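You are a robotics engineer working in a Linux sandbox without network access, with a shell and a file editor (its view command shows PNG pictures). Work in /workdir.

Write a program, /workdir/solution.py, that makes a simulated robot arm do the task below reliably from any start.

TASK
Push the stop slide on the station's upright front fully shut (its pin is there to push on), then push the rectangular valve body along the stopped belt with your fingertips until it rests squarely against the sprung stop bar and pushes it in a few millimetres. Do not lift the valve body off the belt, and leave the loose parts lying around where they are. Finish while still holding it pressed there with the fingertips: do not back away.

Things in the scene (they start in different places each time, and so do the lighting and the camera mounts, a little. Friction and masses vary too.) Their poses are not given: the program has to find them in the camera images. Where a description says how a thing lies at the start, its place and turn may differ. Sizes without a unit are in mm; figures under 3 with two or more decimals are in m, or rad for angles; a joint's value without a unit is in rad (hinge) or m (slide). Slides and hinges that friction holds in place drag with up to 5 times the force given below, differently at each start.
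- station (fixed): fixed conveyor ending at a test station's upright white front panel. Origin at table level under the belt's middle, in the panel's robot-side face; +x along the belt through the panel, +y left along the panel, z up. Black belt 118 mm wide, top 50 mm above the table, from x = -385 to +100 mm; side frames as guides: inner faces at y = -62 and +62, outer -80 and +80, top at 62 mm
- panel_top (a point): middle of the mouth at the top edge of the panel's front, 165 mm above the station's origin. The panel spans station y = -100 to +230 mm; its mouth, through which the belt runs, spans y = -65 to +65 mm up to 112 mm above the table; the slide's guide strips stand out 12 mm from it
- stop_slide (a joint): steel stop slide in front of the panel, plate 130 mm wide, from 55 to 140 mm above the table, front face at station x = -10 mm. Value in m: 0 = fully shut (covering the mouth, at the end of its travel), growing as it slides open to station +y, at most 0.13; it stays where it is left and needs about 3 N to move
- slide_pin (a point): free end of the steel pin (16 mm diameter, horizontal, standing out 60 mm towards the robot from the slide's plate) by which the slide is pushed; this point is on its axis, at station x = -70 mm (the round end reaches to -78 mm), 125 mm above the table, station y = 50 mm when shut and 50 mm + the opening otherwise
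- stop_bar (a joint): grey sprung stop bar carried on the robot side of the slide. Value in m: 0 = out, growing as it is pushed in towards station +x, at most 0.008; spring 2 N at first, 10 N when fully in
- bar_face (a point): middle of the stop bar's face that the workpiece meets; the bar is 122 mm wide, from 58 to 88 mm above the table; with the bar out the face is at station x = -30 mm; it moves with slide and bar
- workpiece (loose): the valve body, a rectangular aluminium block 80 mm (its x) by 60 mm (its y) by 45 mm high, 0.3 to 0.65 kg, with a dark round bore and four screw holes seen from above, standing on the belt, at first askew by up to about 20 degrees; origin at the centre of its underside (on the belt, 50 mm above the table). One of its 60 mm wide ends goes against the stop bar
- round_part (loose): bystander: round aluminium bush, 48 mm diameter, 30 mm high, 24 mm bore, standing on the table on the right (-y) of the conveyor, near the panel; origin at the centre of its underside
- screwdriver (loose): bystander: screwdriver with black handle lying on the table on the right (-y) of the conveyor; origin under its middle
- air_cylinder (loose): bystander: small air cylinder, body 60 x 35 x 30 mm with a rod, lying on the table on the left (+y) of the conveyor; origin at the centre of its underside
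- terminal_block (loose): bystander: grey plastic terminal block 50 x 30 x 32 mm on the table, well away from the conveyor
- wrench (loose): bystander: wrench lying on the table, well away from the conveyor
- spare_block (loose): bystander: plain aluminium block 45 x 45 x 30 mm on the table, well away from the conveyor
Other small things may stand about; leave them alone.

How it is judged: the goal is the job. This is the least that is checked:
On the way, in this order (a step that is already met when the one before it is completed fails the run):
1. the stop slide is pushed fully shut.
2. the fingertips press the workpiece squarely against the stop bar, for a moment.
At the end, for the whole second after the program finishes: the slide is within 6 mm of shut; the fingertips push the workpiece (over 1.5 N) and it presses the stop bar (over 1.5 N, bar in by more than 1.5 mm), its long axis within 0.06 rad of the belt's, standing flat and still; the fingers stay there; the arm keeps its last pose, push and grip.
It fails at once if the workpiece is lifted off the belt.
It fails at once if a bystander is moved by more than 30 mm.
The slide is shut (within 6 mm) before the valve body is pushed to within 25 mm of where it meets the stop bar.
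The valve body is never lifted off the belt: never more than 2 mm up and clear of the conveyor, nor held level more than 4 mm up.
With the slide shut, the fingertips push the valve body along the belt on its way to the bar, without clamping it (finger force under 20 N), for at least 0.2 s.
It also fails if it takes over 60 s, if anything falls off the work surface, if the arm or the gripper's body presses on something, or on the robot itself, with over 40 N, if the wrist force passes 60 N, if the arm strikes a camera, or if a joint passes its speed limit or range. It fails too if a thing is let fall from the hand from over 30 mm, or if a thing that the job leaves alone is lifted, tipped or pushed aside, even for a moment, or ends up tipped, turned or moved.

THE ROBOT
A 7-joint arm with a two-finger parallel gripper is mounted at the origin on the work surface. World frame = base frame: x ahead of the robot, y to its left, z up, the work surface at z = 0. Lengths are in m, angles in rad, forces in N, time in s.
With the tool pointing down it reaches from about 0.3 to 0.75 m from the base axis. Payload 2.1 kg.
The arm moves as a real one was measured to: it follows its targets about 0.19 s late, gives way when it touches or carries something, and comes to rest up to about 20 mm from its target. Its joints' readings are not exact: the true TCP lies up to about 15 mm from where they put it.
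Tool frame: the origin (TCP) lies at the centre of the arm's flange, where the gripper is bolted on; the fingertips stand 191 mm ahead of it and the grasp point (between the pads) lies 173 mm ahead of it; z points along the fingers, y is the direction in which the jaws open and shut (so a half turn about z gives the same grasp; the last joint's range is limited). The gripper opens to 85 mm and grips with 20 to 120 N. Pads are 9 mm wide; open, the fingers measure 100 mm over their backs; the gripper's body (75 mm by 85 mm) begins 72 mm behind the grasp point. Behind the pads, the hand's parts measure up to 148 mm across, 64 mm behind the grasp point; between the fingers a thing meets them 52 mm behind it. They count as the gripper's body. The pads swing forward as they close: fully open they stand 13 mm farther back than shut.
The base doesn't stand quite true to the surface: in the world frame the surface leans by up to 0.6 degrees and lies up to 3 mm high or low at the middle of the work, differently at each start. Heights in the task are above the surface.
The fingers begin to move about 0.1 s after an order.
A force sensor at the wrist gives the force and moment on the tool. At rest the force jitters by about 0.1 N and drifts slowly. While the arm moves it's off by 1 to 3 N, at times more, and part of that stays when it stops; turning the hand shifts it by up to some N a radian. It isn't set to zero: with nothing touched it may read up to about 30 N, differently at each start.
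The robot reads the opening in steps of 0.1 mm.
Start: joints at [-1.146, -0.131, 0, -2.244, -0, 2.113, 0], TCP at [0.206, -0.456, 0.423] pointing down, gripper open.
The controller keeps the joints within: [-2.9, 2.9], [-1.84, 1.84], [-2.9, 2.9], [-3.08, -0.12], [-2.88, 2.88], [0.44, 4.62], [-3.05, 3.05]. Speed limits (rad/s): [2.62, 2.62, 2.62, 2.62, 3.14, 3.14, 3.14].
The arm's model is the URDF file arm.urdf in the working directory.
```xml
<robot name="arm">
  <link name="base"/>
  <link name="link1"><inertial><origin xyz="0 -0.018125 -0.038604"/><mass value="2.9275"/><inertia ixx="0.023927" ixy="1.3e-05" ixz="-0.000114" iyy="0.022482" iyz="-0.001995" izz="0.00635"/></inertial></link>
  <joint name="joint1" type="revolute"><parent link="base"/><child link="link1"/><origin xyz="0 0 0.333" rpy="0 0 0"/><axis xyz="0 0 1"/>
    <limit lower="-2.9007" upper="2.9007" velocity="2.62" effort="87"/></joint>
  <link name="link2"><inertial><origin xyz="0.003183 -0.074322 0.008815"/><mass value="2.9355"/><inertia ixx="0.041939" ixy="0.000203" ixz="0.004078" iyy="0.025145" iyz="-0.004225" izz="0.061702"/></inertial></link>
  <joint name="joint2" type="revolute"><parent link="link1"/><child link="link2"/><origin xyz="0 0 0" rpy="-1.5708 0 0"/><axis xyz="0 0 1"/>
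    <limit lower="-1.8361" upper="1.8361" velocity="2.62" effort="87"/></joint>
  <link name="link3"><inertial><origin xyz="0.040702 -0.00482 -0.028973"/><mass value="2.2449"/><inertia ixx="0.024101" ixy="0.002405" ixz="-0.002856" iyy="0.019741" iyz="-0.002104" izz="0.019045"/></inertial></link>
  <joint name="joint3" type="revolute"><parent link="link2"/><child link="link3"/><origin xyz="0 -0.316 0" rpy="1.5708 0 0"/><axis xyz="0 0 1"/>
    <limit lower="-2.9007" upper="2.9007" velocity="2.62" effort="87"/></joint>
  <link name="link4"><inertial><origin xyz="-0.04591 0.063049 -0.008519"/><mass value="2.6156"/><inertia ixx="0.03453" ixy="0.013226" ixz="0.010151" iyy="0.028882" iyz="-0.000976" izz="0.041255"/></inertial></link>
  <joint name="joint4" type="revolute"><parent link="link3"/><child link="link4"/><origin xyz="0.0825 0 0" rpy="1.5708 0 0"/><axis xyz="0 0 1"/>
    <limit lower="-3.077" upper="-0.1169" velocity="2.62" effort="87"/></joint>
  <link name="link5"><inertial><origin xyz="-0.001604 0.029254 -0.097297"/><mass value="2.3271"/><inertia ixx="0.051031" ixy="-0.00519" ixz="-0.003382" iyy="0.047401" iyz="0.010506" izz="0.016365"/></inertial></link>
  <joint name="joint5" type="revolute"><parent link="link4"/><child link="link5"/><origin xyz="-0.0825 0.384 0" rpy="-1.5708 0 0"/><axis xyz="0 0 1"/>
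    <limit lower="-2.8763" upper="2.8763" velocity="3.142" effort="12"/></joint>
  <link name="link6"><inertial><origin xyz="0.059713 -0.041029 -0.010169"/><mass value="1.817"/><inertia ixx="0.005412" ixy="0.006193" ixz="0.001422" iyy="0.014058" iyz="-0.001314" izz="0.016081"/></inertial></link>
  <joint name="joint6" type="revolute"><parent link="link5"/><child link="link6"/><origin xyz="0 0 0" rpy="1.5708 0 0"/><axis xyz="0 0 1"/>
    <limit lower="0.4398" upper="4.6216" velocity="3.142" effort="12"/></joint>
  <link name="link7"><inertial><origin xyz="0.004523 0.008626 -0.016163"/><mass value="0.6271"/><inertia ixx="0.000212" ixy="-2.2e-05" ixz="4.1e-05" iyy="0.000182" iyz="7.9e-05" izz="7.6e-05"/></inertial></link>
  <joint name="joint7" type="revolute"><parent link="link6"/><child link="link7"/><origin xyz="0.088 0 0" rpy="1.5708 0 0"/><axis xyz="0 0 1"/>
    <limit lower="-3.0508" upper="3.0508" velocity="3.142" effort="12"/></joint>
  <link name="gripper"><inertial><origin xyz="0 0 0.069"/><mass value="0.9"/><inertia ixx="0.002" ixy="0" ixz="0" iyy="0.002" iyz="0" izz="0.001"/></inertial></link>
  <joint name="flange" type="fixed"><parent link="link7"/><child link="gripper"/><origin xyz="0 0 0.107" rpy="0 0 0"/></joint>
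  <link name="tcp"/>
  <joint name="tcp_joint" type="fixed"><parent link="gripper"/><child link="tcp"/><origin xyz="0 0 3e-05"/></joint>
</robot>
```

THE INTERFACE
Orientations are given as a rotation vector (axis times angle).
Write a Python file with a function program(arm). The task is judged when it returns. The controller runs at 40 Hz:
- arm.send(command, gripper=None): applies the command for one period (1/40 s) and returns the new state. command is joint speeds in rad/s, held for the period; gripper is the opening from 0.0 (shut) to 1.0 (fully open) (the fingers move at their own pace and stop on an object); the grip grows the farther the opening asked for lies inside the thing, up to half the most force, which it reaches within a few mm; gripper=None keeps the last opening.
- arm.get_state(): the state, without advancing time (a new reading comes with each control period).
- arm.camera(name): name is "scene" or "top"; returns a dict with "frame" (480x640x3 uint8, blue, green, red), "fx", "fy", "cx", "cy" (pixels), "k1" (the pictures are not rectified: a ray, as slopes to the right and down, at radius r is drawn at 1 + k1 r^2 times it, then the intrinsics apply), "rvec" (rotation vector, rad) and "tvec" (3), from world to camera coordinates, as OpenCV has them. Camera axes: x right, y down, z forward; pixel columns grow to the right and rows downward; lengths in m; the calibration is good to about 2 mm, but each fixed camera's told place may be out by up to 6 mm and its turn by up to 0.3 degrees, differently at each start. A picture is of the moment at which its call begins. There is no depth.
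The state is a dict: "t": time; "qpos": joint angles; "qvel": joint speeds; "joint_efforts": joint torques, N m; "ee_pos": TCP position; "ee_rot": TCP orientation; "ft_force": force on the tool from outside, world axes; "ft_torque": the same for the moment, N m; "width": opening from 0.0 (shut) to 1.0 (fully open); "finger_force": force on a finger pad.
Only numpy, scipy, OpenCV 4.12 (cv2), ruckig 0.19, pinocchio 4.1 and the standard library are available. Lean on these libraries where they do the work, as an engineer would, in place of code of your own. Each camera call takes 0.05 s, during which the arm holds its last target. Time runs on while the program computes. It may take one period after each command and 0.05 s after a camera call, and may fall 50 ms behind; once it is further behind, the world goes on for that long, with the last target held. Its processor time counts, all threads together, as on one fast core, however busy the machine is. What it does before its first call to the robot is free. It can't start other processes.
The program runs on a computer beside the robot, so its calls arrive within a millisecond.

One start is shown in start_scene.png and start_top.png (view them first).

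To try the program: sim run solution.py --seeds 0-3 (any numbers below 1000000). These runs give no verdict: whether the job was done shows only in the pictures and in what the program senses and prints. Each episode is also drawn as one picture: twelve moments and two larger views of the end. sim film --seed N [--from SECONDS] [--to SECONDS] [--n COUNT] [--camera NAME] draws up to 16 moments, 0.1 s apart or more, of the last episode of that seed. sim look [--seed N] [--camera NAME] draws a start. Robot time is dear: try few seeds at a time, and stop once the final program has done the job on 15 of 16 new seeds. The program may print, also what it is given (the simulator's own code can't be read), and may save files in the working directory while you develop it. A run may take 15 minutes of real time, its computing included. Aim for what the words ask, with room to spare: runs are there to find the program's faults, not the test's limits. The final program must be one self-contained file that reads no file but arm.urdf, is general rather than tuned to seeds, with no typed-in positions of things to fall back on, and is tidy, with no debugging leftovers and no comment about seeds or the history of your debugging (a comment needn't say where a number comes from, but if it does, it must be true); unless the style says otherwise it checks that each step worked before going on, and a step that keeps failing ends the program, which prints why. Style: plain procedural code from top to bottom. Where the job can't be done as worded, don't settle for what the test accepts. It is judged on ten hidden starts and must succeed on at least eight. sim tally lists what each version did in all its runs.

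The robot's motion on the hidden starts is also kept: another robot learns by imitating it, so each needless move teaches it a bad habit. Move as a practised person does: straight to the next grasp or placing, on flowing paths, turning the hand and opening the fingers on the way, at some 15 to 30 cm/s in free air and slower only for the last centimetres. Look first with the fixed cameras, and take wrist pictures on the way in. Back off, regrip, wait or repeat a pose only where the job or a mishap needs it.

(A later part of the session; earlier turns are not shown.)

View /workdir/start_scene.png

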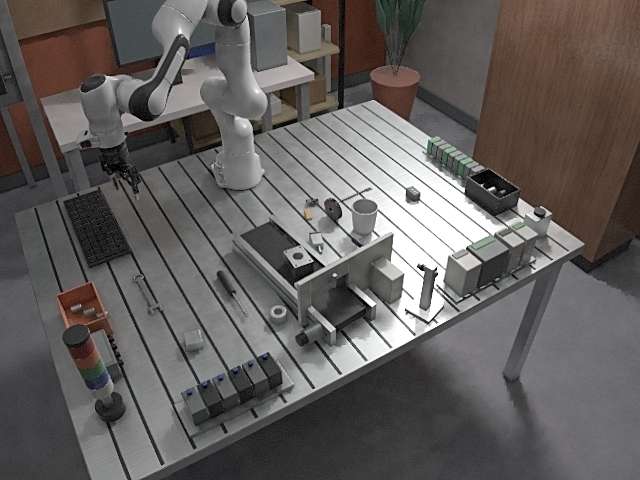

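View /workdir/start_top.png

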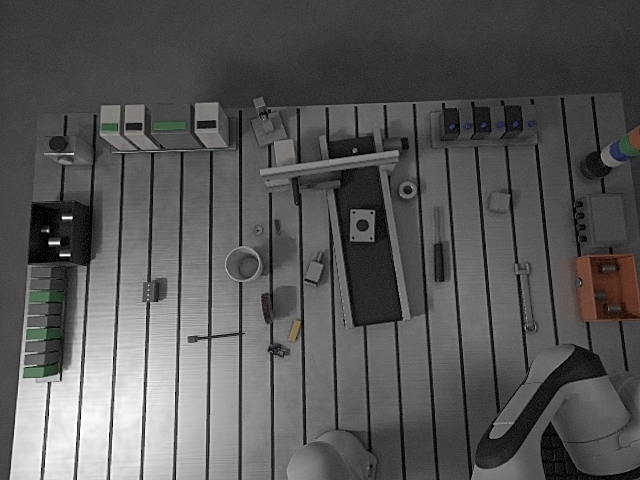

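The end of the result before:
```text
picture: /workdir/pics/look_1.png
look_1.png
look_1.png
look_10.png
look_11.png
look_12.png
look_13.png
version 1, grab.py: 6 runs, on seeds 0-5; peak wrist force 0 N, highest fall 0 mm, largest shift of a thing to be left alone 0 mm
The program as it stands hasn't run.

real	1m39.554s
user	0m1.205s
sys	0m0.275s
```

```bash
cd /workdir; python3 -c "
import cv2,numpy as np
ims=[]
for i in range(1,41):
    im=cv2.imread(f'pics/look_{i}.png');
    if i==1:print(im.shape)
    im=cv2.resize(im[90:390,190:490],None,fx=0.83,fy=0.83,interpolation=cv2.INTER_AREA);cv2.putText(im,str(i+5),(3,20),0,.7,(0,255,255),2);ims.append(im)
cv2.imwrite('m.png',np.vstack([np.hstack(ims[i*8:i*8+8]) for i in range(5)]))"
```

View /workdir/m.png

```text
(480, 640, 3)
```

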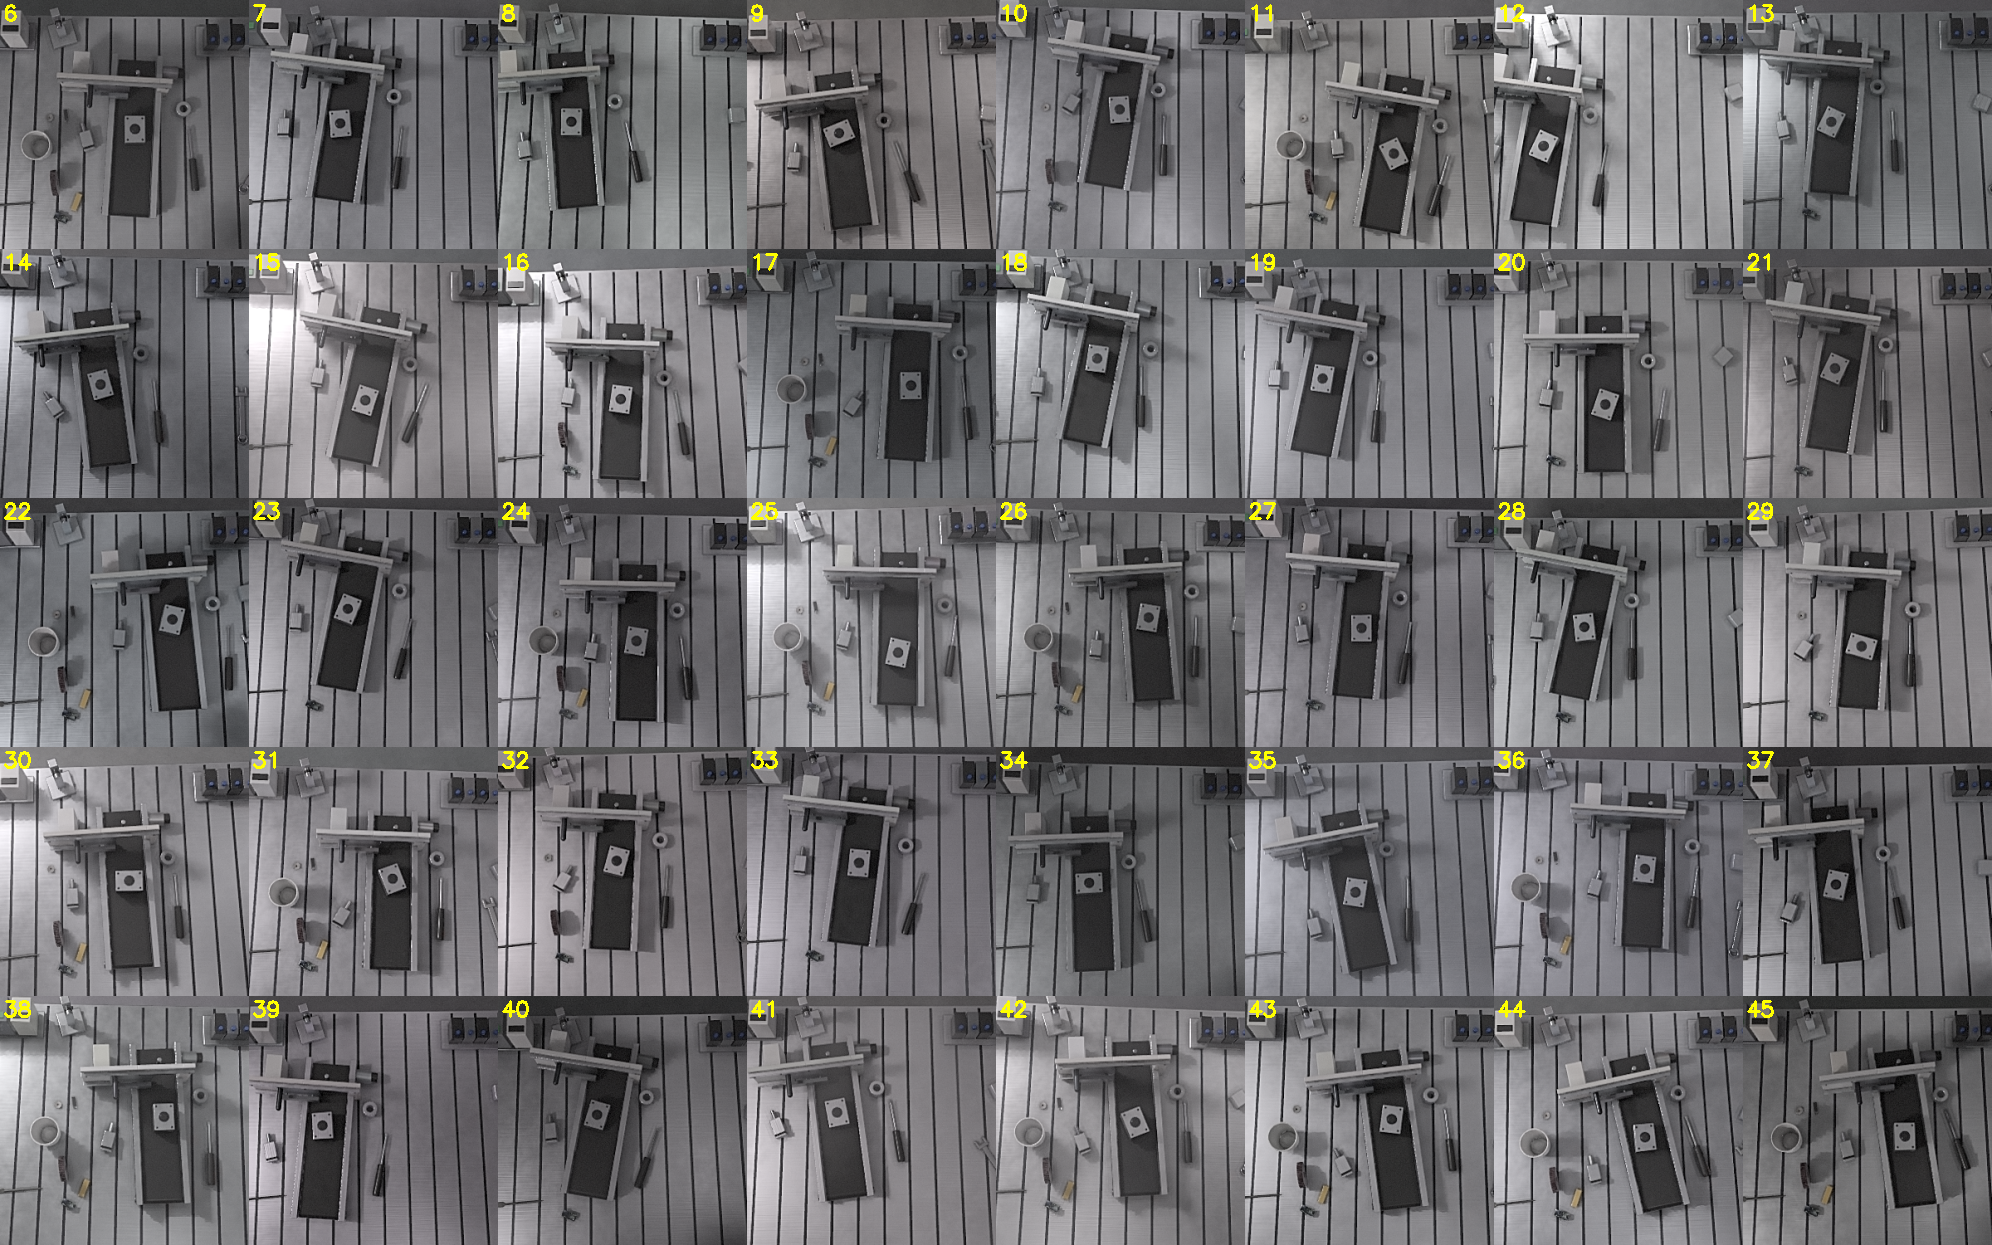

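```bash
cd /workdir; cat > v1.py <<'E'
import pickle,glob,cv2,numpy as np,time
from scipy.spatial.transform import Rotation as Rot
D=[pickle.load(open(f,'rb')) for f in sorted(glob.glob('data/g_*.pkl'))]
def project(c,P):
    p=P@cv2.Rodrigues(c['rvec'])[0].T+c['tvec'];s=p[...,:2]/p[...,2:]
    s=s*(1+c['k1']*(s**2).sum(-1,keepdims=True))
    return s*[c['fx'],c['fy']]+[c['cx'],c['cy']]
def ortho(c,img,pose,xs,ys,z):
    X,Y=np.meshgrid(xs,ys,indexing='ij');a=pose[2]
    P=np.stack([pose[0]+X*np.cos(a)-Y*np.sin(a),pose[1]+X*np.sin(a)+Y*np.cos(a),X*0+z],-1)
    return cv2.remap(img,project(c,P).astype(np.float32),None,cv2.INTER_CUBIC,borderMode=cv2.BORDER_REPLICATE)
def coarse(c):
    g=np.log(cv2.cvtColor(c['frame'],cv2.COLOR_BGR2GRAY).astype(np.float32)+10)
    tx=np.arange(-.41,-.06,.004);ty=np.arange(-.076,.0761,.004);X,Y=np.meshgrid(tx,ty,indexing='ij')
    T=(~((abs(Y)<.062)&(X>-.385))).astype(np.float32)
    xs=np.arange(0,.9,.004);ys=np.arange(-.4,.4,.004);best=(-1,)
    for a in np.radians(np.arange(-30,31,1.)):
        r=cv2.matchTemplate(ortho(c,g,(0,0,a),xs,ys,.055),T,cv2.TM_CCOEFF_NORMED);_,v,_,(j,i)=cv2.minMaxLoc(r)
        x,y=xs[i]-tx[0],ys[j]-ty[0]
        if v>best[0]:best=(v,(x*np.cos(a)-y*np.sin(a),x*np.sin(a)+y*np.cos(a),a))
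    return best
if __name__=='__main__':
  out=[]
  for d in D:
    c=d['top'][0];v,p=coarse(c);print(v,p)
    im=np.mean([c['frame'] for c in d['top']],0).astype(np.uint8)
    o=ortho(c,im,p,np.arange(.12,-.42,-.0006),np.arange(.26,-.13,-.0006),.165 if len(out)%2 else .062)
    out.append(cv2.convertScaleAbs(o,alpha=1.3))
  cv2.imwrite('m.png',np.vstack([np.hstack(out[:3]),np.hstack(out[3:])]))
E
python3 v1.py
```

View /workdir/m.png

```text
0.6919158697128296 (np.float64(0.6486842116471947), np.float64(-0.033893857255519466), np.float64(-0.15707963267948966))
0.6658762097358704 (np.float64(0.6016652642548672), np.float64(0.14670688391865155), np.float64(0.17453292519943295))
0.6887421607971191 (np.float64(0.7027302016211117), np.float64(-0.042874977895642846), np.float64(-0.19198621771937624))
0.6882660984992981 (np.float64(0.6684117115011253), np.float64(-0.13235476541528937), np.float64(0.017453292519943295))
0.698506236076355 (np.float64(0.7075390002118851), np.float64(-0.006968728662100868), np.float64(-0.17453292519943295))
0.6278600692749023 (np.float64(0.7040594735428042), np.float64(0.03878476137130951), np.float64(-0.08726646259971647))
```

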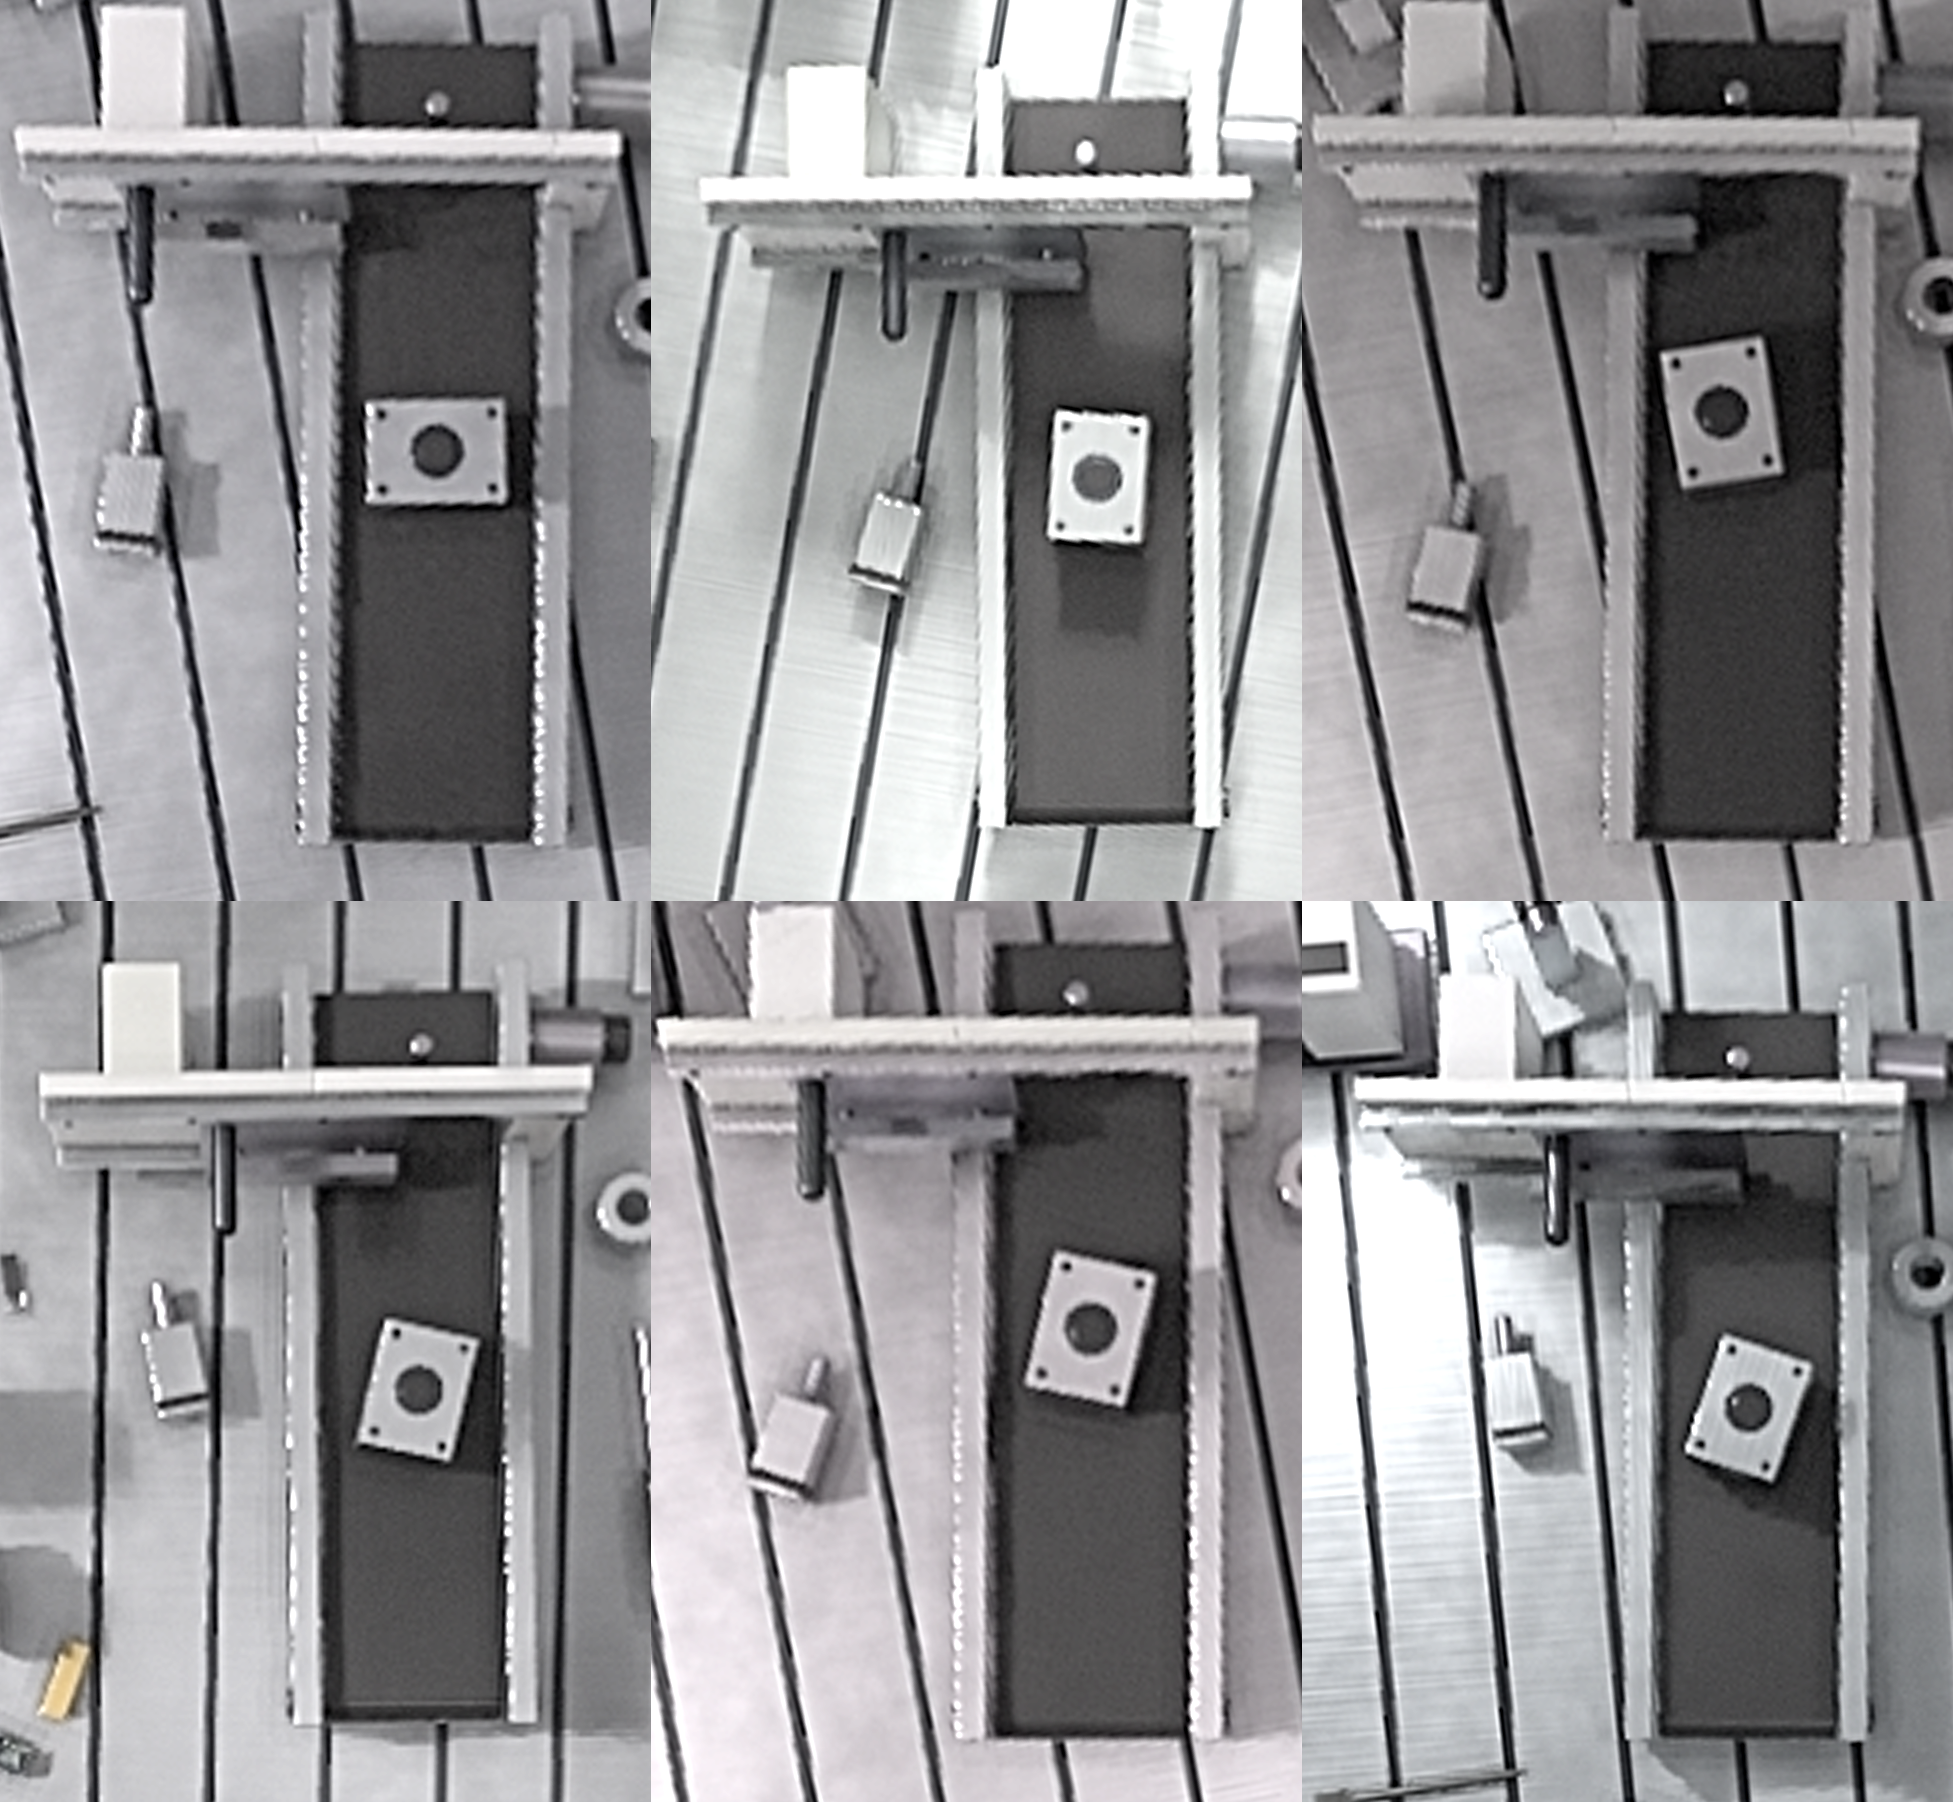

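```bash
cd /workdir; cat > vis.py <<'E'
import cv2,numpy as np
from scipy.ndimage import gaussian_filter1d
from scipy.optimize import least_squares, minimize
from scipy.spatial.transform import Rotation
BELT_Z=.05;RAIL_Z=.062;RAIL_Y=.062;BELT_END=-.385;PANEL_Z=.165;PIN_Z=.125;PIN_Y=.05;BLOCK_Z=.095

def turn(a):
    return np.array([[np.cos(a), -np.sin(a), 0], [np.sin(a), np.cos(a), 0], [0, 0, 1]])

def place(pose, points):
    return np.asarray(points) @ turn(pose[3]).T + pose[:3]

def project(cam, points):
    p = points @ cv2.Rodrigues(cam["rvec"])[0].T + cam["tvec"]
    s = p[..., :2] / p[..., 2:]
    s = s * (1 + cam["k1"] * (s * s).sum(-1, keepdims=True))
    return s * [cam["fx"], cam["fy"]] + [cam["cx"], cam["cy"]]

def sample(cam, points):
    return cv2.remap(cam["grey"], project(cam, points).astype(np.float32), None, cv2.INTER_LINEAR, borderMode=cv2.BORDER_REPLICATE)

def grid(xs, ys, z):
    x, y = np.meshgrid(xs, ys, indexing="ij")
    return np.stack([x, y, np.full_like(x, z)], -1)

def prep(c):
    c=dict(c);c['grey']=np.log(cv2.cvtColor(c['frame'],cv2.COLOR_BGR2GRAY).astype(np.float32)+20);return c

def match(cam, pose, xs, ys, z, model, mx, my, angles):
    best=(-1,None)
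    for a in angles:
        view=sample(cam,place(pose,grid(xs,ys,z)@turn(a).T))
        _,score,_,(j,i)=cv2.minMaxLoc(cv2.matchTemplate(view,model.astype(np.float32),cv2.TM_CCOEFF_NORMED))
        if score>best[0]: best=(score,np.r_[turn(a)@[xs[i]-mx[0],ys[j]-my[0],0],a])
    return best

def find_belt(cam):
    mx,my=np.arange(-.41,-.06,.006),np.arange(-.075,.076,.006)
    g=grid(mx,my,0)
    model=(abs(g[...,1])>RAIL_Y)|(g[...,0]<BELT_END)
    return match(cam,np.zeros(4),np.arange(0,.85,.006),np.arange(-.45,.45,.006),BELT_Z,model,mx,my,np.radians(np.arange(-36,37,2)))

def fit_edges(cam,pose,edges,free,reaches):
    """edges: (start, end, direction from dark to bright)"""
    pts=np.vstack([np.linspace(a,b,max(3,int(np.linalg.norm(np.subtract(a,b))/.005))) for a,b,_ in edges])
    nor=np.vstack([np.tile(n,(max(3,int(np.linalg.norm(np.subtract(a,b))/.005)),1)) for a,b,n in edges])
    for reach in reaches:
        steps=np.arange(-reach,reach,.00025)
        lines=place(pose,pts[:,None]+steps[:,None]*nor[:,None])
        slope=gaussian_filter1d(np.exp(sample(cam,lines)),5,axis=1,order=1,mode='nearest')
        seen=project(cam,lines[np.arange(len(pts)),slope.argmax(1)])
        base=project(cam,place(pose,pts))
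        along=project(cam,place(pose,pts+.001*np.vstack([np.tile(np.subtract(b,a)/np.linalg.norm(np.subtract(a,b)),(max(3,int(np.linalg.norm(np.subtract(a,b))/.005)),1)) for a,b,n in edges])))-base
        across=along[:,::-1]*[1,-1]/np.linalg.norm(along,axis=1,keepdims=True)
        fit=least_squares(lambda d:((project(cam,place(pose+d@free,pts))-seen)*across).sum(1),np.zeros(len(free)),loss='cauchy',f_scale=.5,x_scale=.002)
        pose=pose+fit.x@free
    return pose,fit.fun
FLAT=np.eye(4)[[0,1,3]]
TOP_EDGES=[((-.37,RAIL_Y,RAIL_Z),(-.06,RAIL_Y,RAIL_Z),(0,1,0)),((-.37,-RAIL_Y,RAIL_Z),(-.06,-RAIL_Y,RAIL_Z),(0,-1,0)),
 ((.012,-.09,PANEL_Z),(.012,.12,PANEL_Z),(-1,0,0))]
BLOCK_EDGES=[((s*.04,-.025,BLOCK_Z),(s*.04,.025,BLOCK_Z),(-s,0,0)) for s in(-1,1)]+[((-.035,s*.03,BLOCK_Z),(.035,s*.03,BLOCK_Z),(0,-s,0)) for s in(-1,1)]
def block_model():
    mx=np.arange(-.046,.0461,.002);my=np.arange(-.036,.0361,.002);g=grid(mx,my,0);x,y=abs(g[...,0]),abs(g[...,1])
    return (x<.0401)&(y<.0301)&(np.hypot(x,y)>.014)&(np.hypot(x-.031,y-.021)>.004),mx,my
def find_block(cam,st):
    model,mx,my=block_model()
    view=sample(cam,place(st,grid(np.arange(-.37,-.05,.002),np.arange(-.05,.0501,.002),BLOCK_Z)))
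    r=np.arange(-.026,.0261,.002);g=grid(r,r,0);ring=(np.hypot(g[...,0],g[...,1])>.014).astype(np.float32)
    _,_,_,(j,i)=cv2.minMaxLoc(cv2.matchTemplate(view,ring-ring.mean(),cv2.TM_CCOEFF))
    centre=np.r_[place(st,[-.37+.026+.002*i,-.05+.026+.002*j,0]),st[3]]
    score,p=match(cam,centre,np.arange(-.05,.0501,.002),np.arange(-.04,.0401,.002),BLOCK_Z,model,mx,my,np.radians(np.arange(-90,90,5)))
    pose,res=fit_edges(cam,np.r_[place(centre,p[:3]),st[3]+p[3]],BLOCK_EDGES,FLAT,(.005,.004))
    return np.r_[turn(-st[3])@(pose[:3]-st[:3]),pose[3]-st[3]],score,res
def find_pin(cam,st):
    ys=np.arange(.04,.19,.001)
    def band(x0,x1,y0,y1):
        return np.median(sample(cam,place(st,grid(np.linspace(x0,x1,16),np.arange(.02,.21,.001),PIN_Z))),axis=0)
    shaft=band(-.07,-.035,0,0);past=band(-.1,-.083,0,0)
    i=np.arange(len(ys))+20
    mean=lambda v,a,b:np.mean([v[i+k] for k in range(a,b+1)],0)
    inner=mean(shaft,-7,7)
    sc=np.minimum(mean(shaft,-15,-10),mean(shaft,10,15))-inner+np.minimum(mean(past,-7,7)-inner,.5)
    k=sc.argmax();return ys[k],sc[k],sc[abs(ys-ys[k])>.012].max()
E
cat > v2.py <<'E'
from vis import *
import pickle,glob,time
D=[pickle.load(open(f,'rb')) for f in sorted(glob.glob('data/g_*.pkl'))]
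cams=[d['top'][0] for d in D]+[dict(D[0]['top'][0],frame=cv2.imread(f'pics/look_{i}.png')) for i in range(1,41)]
out=[]
for n,c in enumerate(cams):
    t=time.time();c=prep(c);s,p=find_belt(c);st,res=fit_edges(c,p,TOP_EDGES,FLAT,(.014,.006,.004))
    b,bs,br=find_block(c,st);pin=find_pin(c,st)
    print(n,'%.2f'%s,np.round(st,3),np.round((st-p)*1e3),'%.2f'%np.mean(abs(res)<.7),'blk',np.round(b[:2]*1e3),round(np.degrees(b[3])),'%.2f %.2f'%(bs,np.median(abs(br))),'pin',np.round(pin,3),'%.2f'%(time.time()-t))
    o=np.exp(sample(c,place(st,grid(np.arange(.03,-.13,-.001),np.arange(.24,0,-.001),.125))))-20
    o=cv2.cvtColor(np.clip(o*1.3,0,255).astype(np.uint8),8);cv2.circle(o,(int(240-pin[0]*1e3),100),3,(0,0,255));cv2.putText(o,str(n),(3,155),0,.6,(0,255,255),1);out.append(o)
out+=[out[0]*0]*2
cv2.imwrite('m.png',np.vstack([np.hstack(out[i*8:i*8+8]) for i in range(6)]))
E
python3 v2.py
```

View /workdir/m.png

```text
0 0.72 [ 0.647 -0.035  0.    -0.164] [ 0.  3.  0. 11.] 0.87 blk [-154.   -1.] -89 0.87 0.10 pin [0.168 1.137 0.566] 0.13
1 0.62 [0.604 0.149 0.    0.18 ] [-0.  2.  0.  5.] 0.99 blk [-160.   -3.] -4 0.85 0.11 pin [0.121 0.926 0.864] 0.12
2 0.73 [ 0.704 -0.046  0.    -0.197] [ 6.  1.  0. 12.] 0.95 blk [-135.    9.] 9 0.88 0.10 pin [0.138 1.377 0.84 ] 0.12
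3 0.70 [ 0.676 -0.127  0.     0.031] [ 9.  3.  0. -4.] 0.98 blk [-171.   -1.] -14 0.87 0.20 pin [0.114 0.891 0.564] 0.11
4 0.71 [ 0.709 -0.009  0.    -0.173] [3. 3. 0. 1.] 1.00 blk [-145.   -4.] -13 0.86 0.11 pin [0.148 1.111 0.277] 0.11
5 0.64 [ 0.684  0.04   0.    -0.091] [ -7.  -4.   0. -21.] 0.96 blk [-152.   -4.] -18 0.86 0.11 pin [0.103 1.097 0.613] 0.12
6 0.71 [ 0.659 -0.08   0.    -0.046] [ 8.  5.  0. 24.] 0.94 blk [-129.   -2.] 4 0.86 0.32 pin [0.134 0.701 0.2  ] 0.12
7 0.68 [ 0.706  0.027  0.    -0.121] [  7.  -5.   0. -16.] 0.98 blk [-163.    9.] 13 0.84 0.26 pin [0.132 1.442 0.723] 0.12
8 0.68 [0.682 0.128 0.    0.107] [  8.  -6.   0. -33.] 0.99 blk [-134.   -4.] -5 0.87 0.31 pin [0.129 1.434 0.835] 0.12
9 0.70 [0.585 0.061 0.    0.151] [ 3.  7.  0. 11.] 0.86 blk [-117.   13.] 10 0.20 0.85 pin [0.083 1.14  0.848] 0.13
10 0.76 [ 0.74  -0.054  0.    -0.152] [  0.  -2.   0. -12.] 0.87 blk [-150.  -10.] 13 0.87 0.18 pin [0.126 1.066 0.31 ] 0.11
11 0.70 [ 0.609 -0.143  0.    -0.165] [-1.  5.  0.  9.] 0.92 blk [-154.   -1.] 35 0.86 0.09 pin [0.133 1.092 0.641] 0.11
12 0.60 [ 0.634  0.166  0.    -0.117] [  5.  -6.   0. -12.] 0.98 blk [-160.   -7.] -16 0.87 0.10 pin [0.155 1.145 0.89 ] 0.12
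13 0.70 [ 0.721  0.042  0.    -0.068] [12. -1.  0.  2.] 1.00 blk [-172.   11.] -20 0.88 0.08 pin [0.144 0.725 0.553] 0.13
14 0.66 [0.632 0.044 0.    0.14 ] [-0.  0.  0.  0.] 0.93 blk [-124.    1.] 8 0.84 0.19 pin [0.163 1.163 0.849] 0.10
15 0.72 [ 0.641 -0.05   0.    -0.182] [ 2. -1.  0. -7.] 0.99 blk [-181.   -4.] -6 0.85 0.10 pin [0.095 0.689 0.667] 0.11
16 0.65 [ 0.596 -0.05   0.    -0.026] [-4.  4.  0.  8.] 0.87 blk [-130.    6.] -5 0.87 0.10 pin [0.162 1.107 0.887] 0.11
17 0.69 [ 0.677 -0.17   0.    -0.059] [ 7.  6.  0. 11.] 0.96 blk [-168.   -2.] 4 0.86 0.35 pin [0.178 1.157 0.404] 0.11
18 0.68 [ 0.693  0.007  0.    -0.174] [ 1. -2.  0.  1.] 0.97 blk [-106.    2.] 3 0.83 0.16 pin [0.162 0.9   0.655] 0.11
19 0.71 [ 0.683  0.066  0.    -0.158] [ -1.  -4.   0. -19.] 1.00 blk [-160.    5.] 1 0.88 0.10 pin [0.122 1.264 0.801] 0.10
20 0.70 [0.635 0.001 0.    0.025] [ 3.  4.  0. 25.] 0.80 blk [-185.   -3.] -19 0.87 0.10 pin [0.134 1.071 0.521] 0.11
21 0.70 [ 0.702  0.023  0.    -0.134] [6. 3. 0. 5.] 0.92 blk [-147.   11.] -16 0.87 0.20 pin [0.128 0.81  0.17 ] 0.11
22 0.59 [ 0.682 -0.179  0.     0.092] [12.  6.  0. 22.] 0.70 blk [-128.    2.] -19 0.82 0.55 pin [0.144 1.255 0.449] 0.12
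23 0.70 [ 0.723  0.003  0.    -0.16 ] [ 3.  6.  0. 14.] 1.00 blk [-142.    8.] -12 0.87 0.11 pin [0.171 1.575 0.751] 0.11
24 0.75 [ 0.64  -0.092  0.    -0.005] [ 2.  1.  0. -5.] 0.99 blk [-152.    5.] -8 0.85 0.19 pin [0.146 0.947 0.368] 0.11
25 0.70 [ 0.661 -0.131  0.    -0.012] [ -1.  -2.   0. -12.] 0.93 blk [-207.    4.] -11 0.87 0.11 pin [0.152 0.645 0.547] 0.11
26 0.72 [ 0.694 -0.12   0.     0.076] [10.  3.  0.  6.] 0.99 blk [-134.    2.] -14 0.87 0.20 pin [0.132 0.804 0.556] 0.11
27 0.71 [ 0.705 -0.025  0.    -0.073] [ 1. 10.  0. 32.] 0.88 blk [-179.   -8.] 5 0.88 0.09 pin [0.138 0.796 0.36 ] 0.11
28 0.74 [ 0.698  0.031  0.    -0.178] [ 2. -1.  0. -4.] 0.99 blk [-172.   -4.] 18 0.87 0.13 pin [0.173 1.473 0.703] 0.10
29 0.71 [ 0.679 -0.04   0.    -0.057] [ 7.  4.  0. 12.] 0.94 blk [-209.    0.] 78 0.85 0.36 pin [0.154 1.13  0.516] 0.11
30 0.62 [ 0.593 -0.046  0.     0.086] [-2. -0.  0. 16.] 0.75 blk [-78.  -6.] 87 0.84 0.30 pin [0.114 0.514 0.279] 0.11
31 0.70 [ 0.637 -0.105  0.    -0.019] [ 3.  4.  0. 16.] 0.93 blk [-115.    1.] 23 0.83 0.09 pin [0.154 1.118 0.545] 0.10
32 0.70 [ 0.702 -0.023  0.    -0.033] [11.  4.  0.  2.] 0.87 blk [-126.   -8.] -12 0.85 0.37 pin [0.152 1.221 0.55 ] 0.11
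33 0.65 [ 0.72  -0.018  0.    -0.1  ] [13.  6.  0. 39.] 0.75 blk [-151.   -4.] 1 0.85 0.43 pin [0.168 1.458 0.679] 0.12
34 0.76 [0.629 0.051 0.    0.057] [ -0.  -2.   0. -13.] 0.96 blk [-122.    5.] -89 0.88 0.10 pin [0.138 1.271 0.488] 0.10
35 0.67 [0.622 0.029 0.    0.215] [11.  6.  0.  5.] 0.72 blk [-145.   -1.] -20 0.87 0.30 pin [0.12  0.781 0.53 ] 0.12
36 0.67 [ 0.691 -0.132  0.    -0.037] [ 3.  3.  0. -2.] 0.99 blk [-138.    3.] -4 0.85 0.36 pin [0.164 1.    0.418] 0.12
37 0.69 [0.664 0.07  0.    0.116] [11.  4.  0. 11.] 0.91 blk [-163.   -2.] -18 0.83 0.28 pin [0.165 1.639 0.768] 0.12
38 0.67 [ 0.639 -0.149  0.     0.047] [-5.  5.  0. 12.] 0.81 blk [-82. -11.] 0 0.87 0.29 pin [0.124 0.465 0.342] 0.11
39 0.70 [ 0.632  0.097  0.    -0.052] [ -4.  -4.   0. -17.] 0.99 blk [-107.    6.] 8 0.87 0.10 pin [0.137 1.601 0.539] 0.12
40 0.73 [ 0.698  0.001  0.    -0.15 ] [  5.  -2.   0. -11.] 0.99 blk [-141.   11.] -7 0.87 0.12 pin [0.147 1.322 0.652] 0.12
41 0.67 [0.682 0.081 0.    0.148] [-0.  7.  0.  9.] 0.83 blk [-117.   -4.] 4 0.88 0.24 pin [0.125 1.256 0.42 ] 0.13
42 0.65 [ 0.691 -0.085  0.     0.065] [ 4.  2.  0. -5.] 0.99 blk [-152.    6.] 19 0.86 0.21 pin [0.163 0.581 0.485] 0.12
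43 0.64 [ 0.657 -0.092  0.     0.14 ] [10. 12.  0. 35.] 0.82 blk [-109.   -4.] -15 0.84 0.54 pin [0.09  1.248 0.924] 0.12
44 0.68 [ 0.661 -0.095  0.     0.23 ] [11.  9.  0. 21.] 0.99 blk [-169.   10.] -6 0.82 0.29 pin [0.126 1.053 0.969] 0.13
45 0.63 [ 0.683 -0.139  0.     0.14 ] [13.  1.  0.  1.] 0.92 blk [-185.    7.] -7 0.83 0.32 pin [0.13  1.27  0.309] 0.13
```

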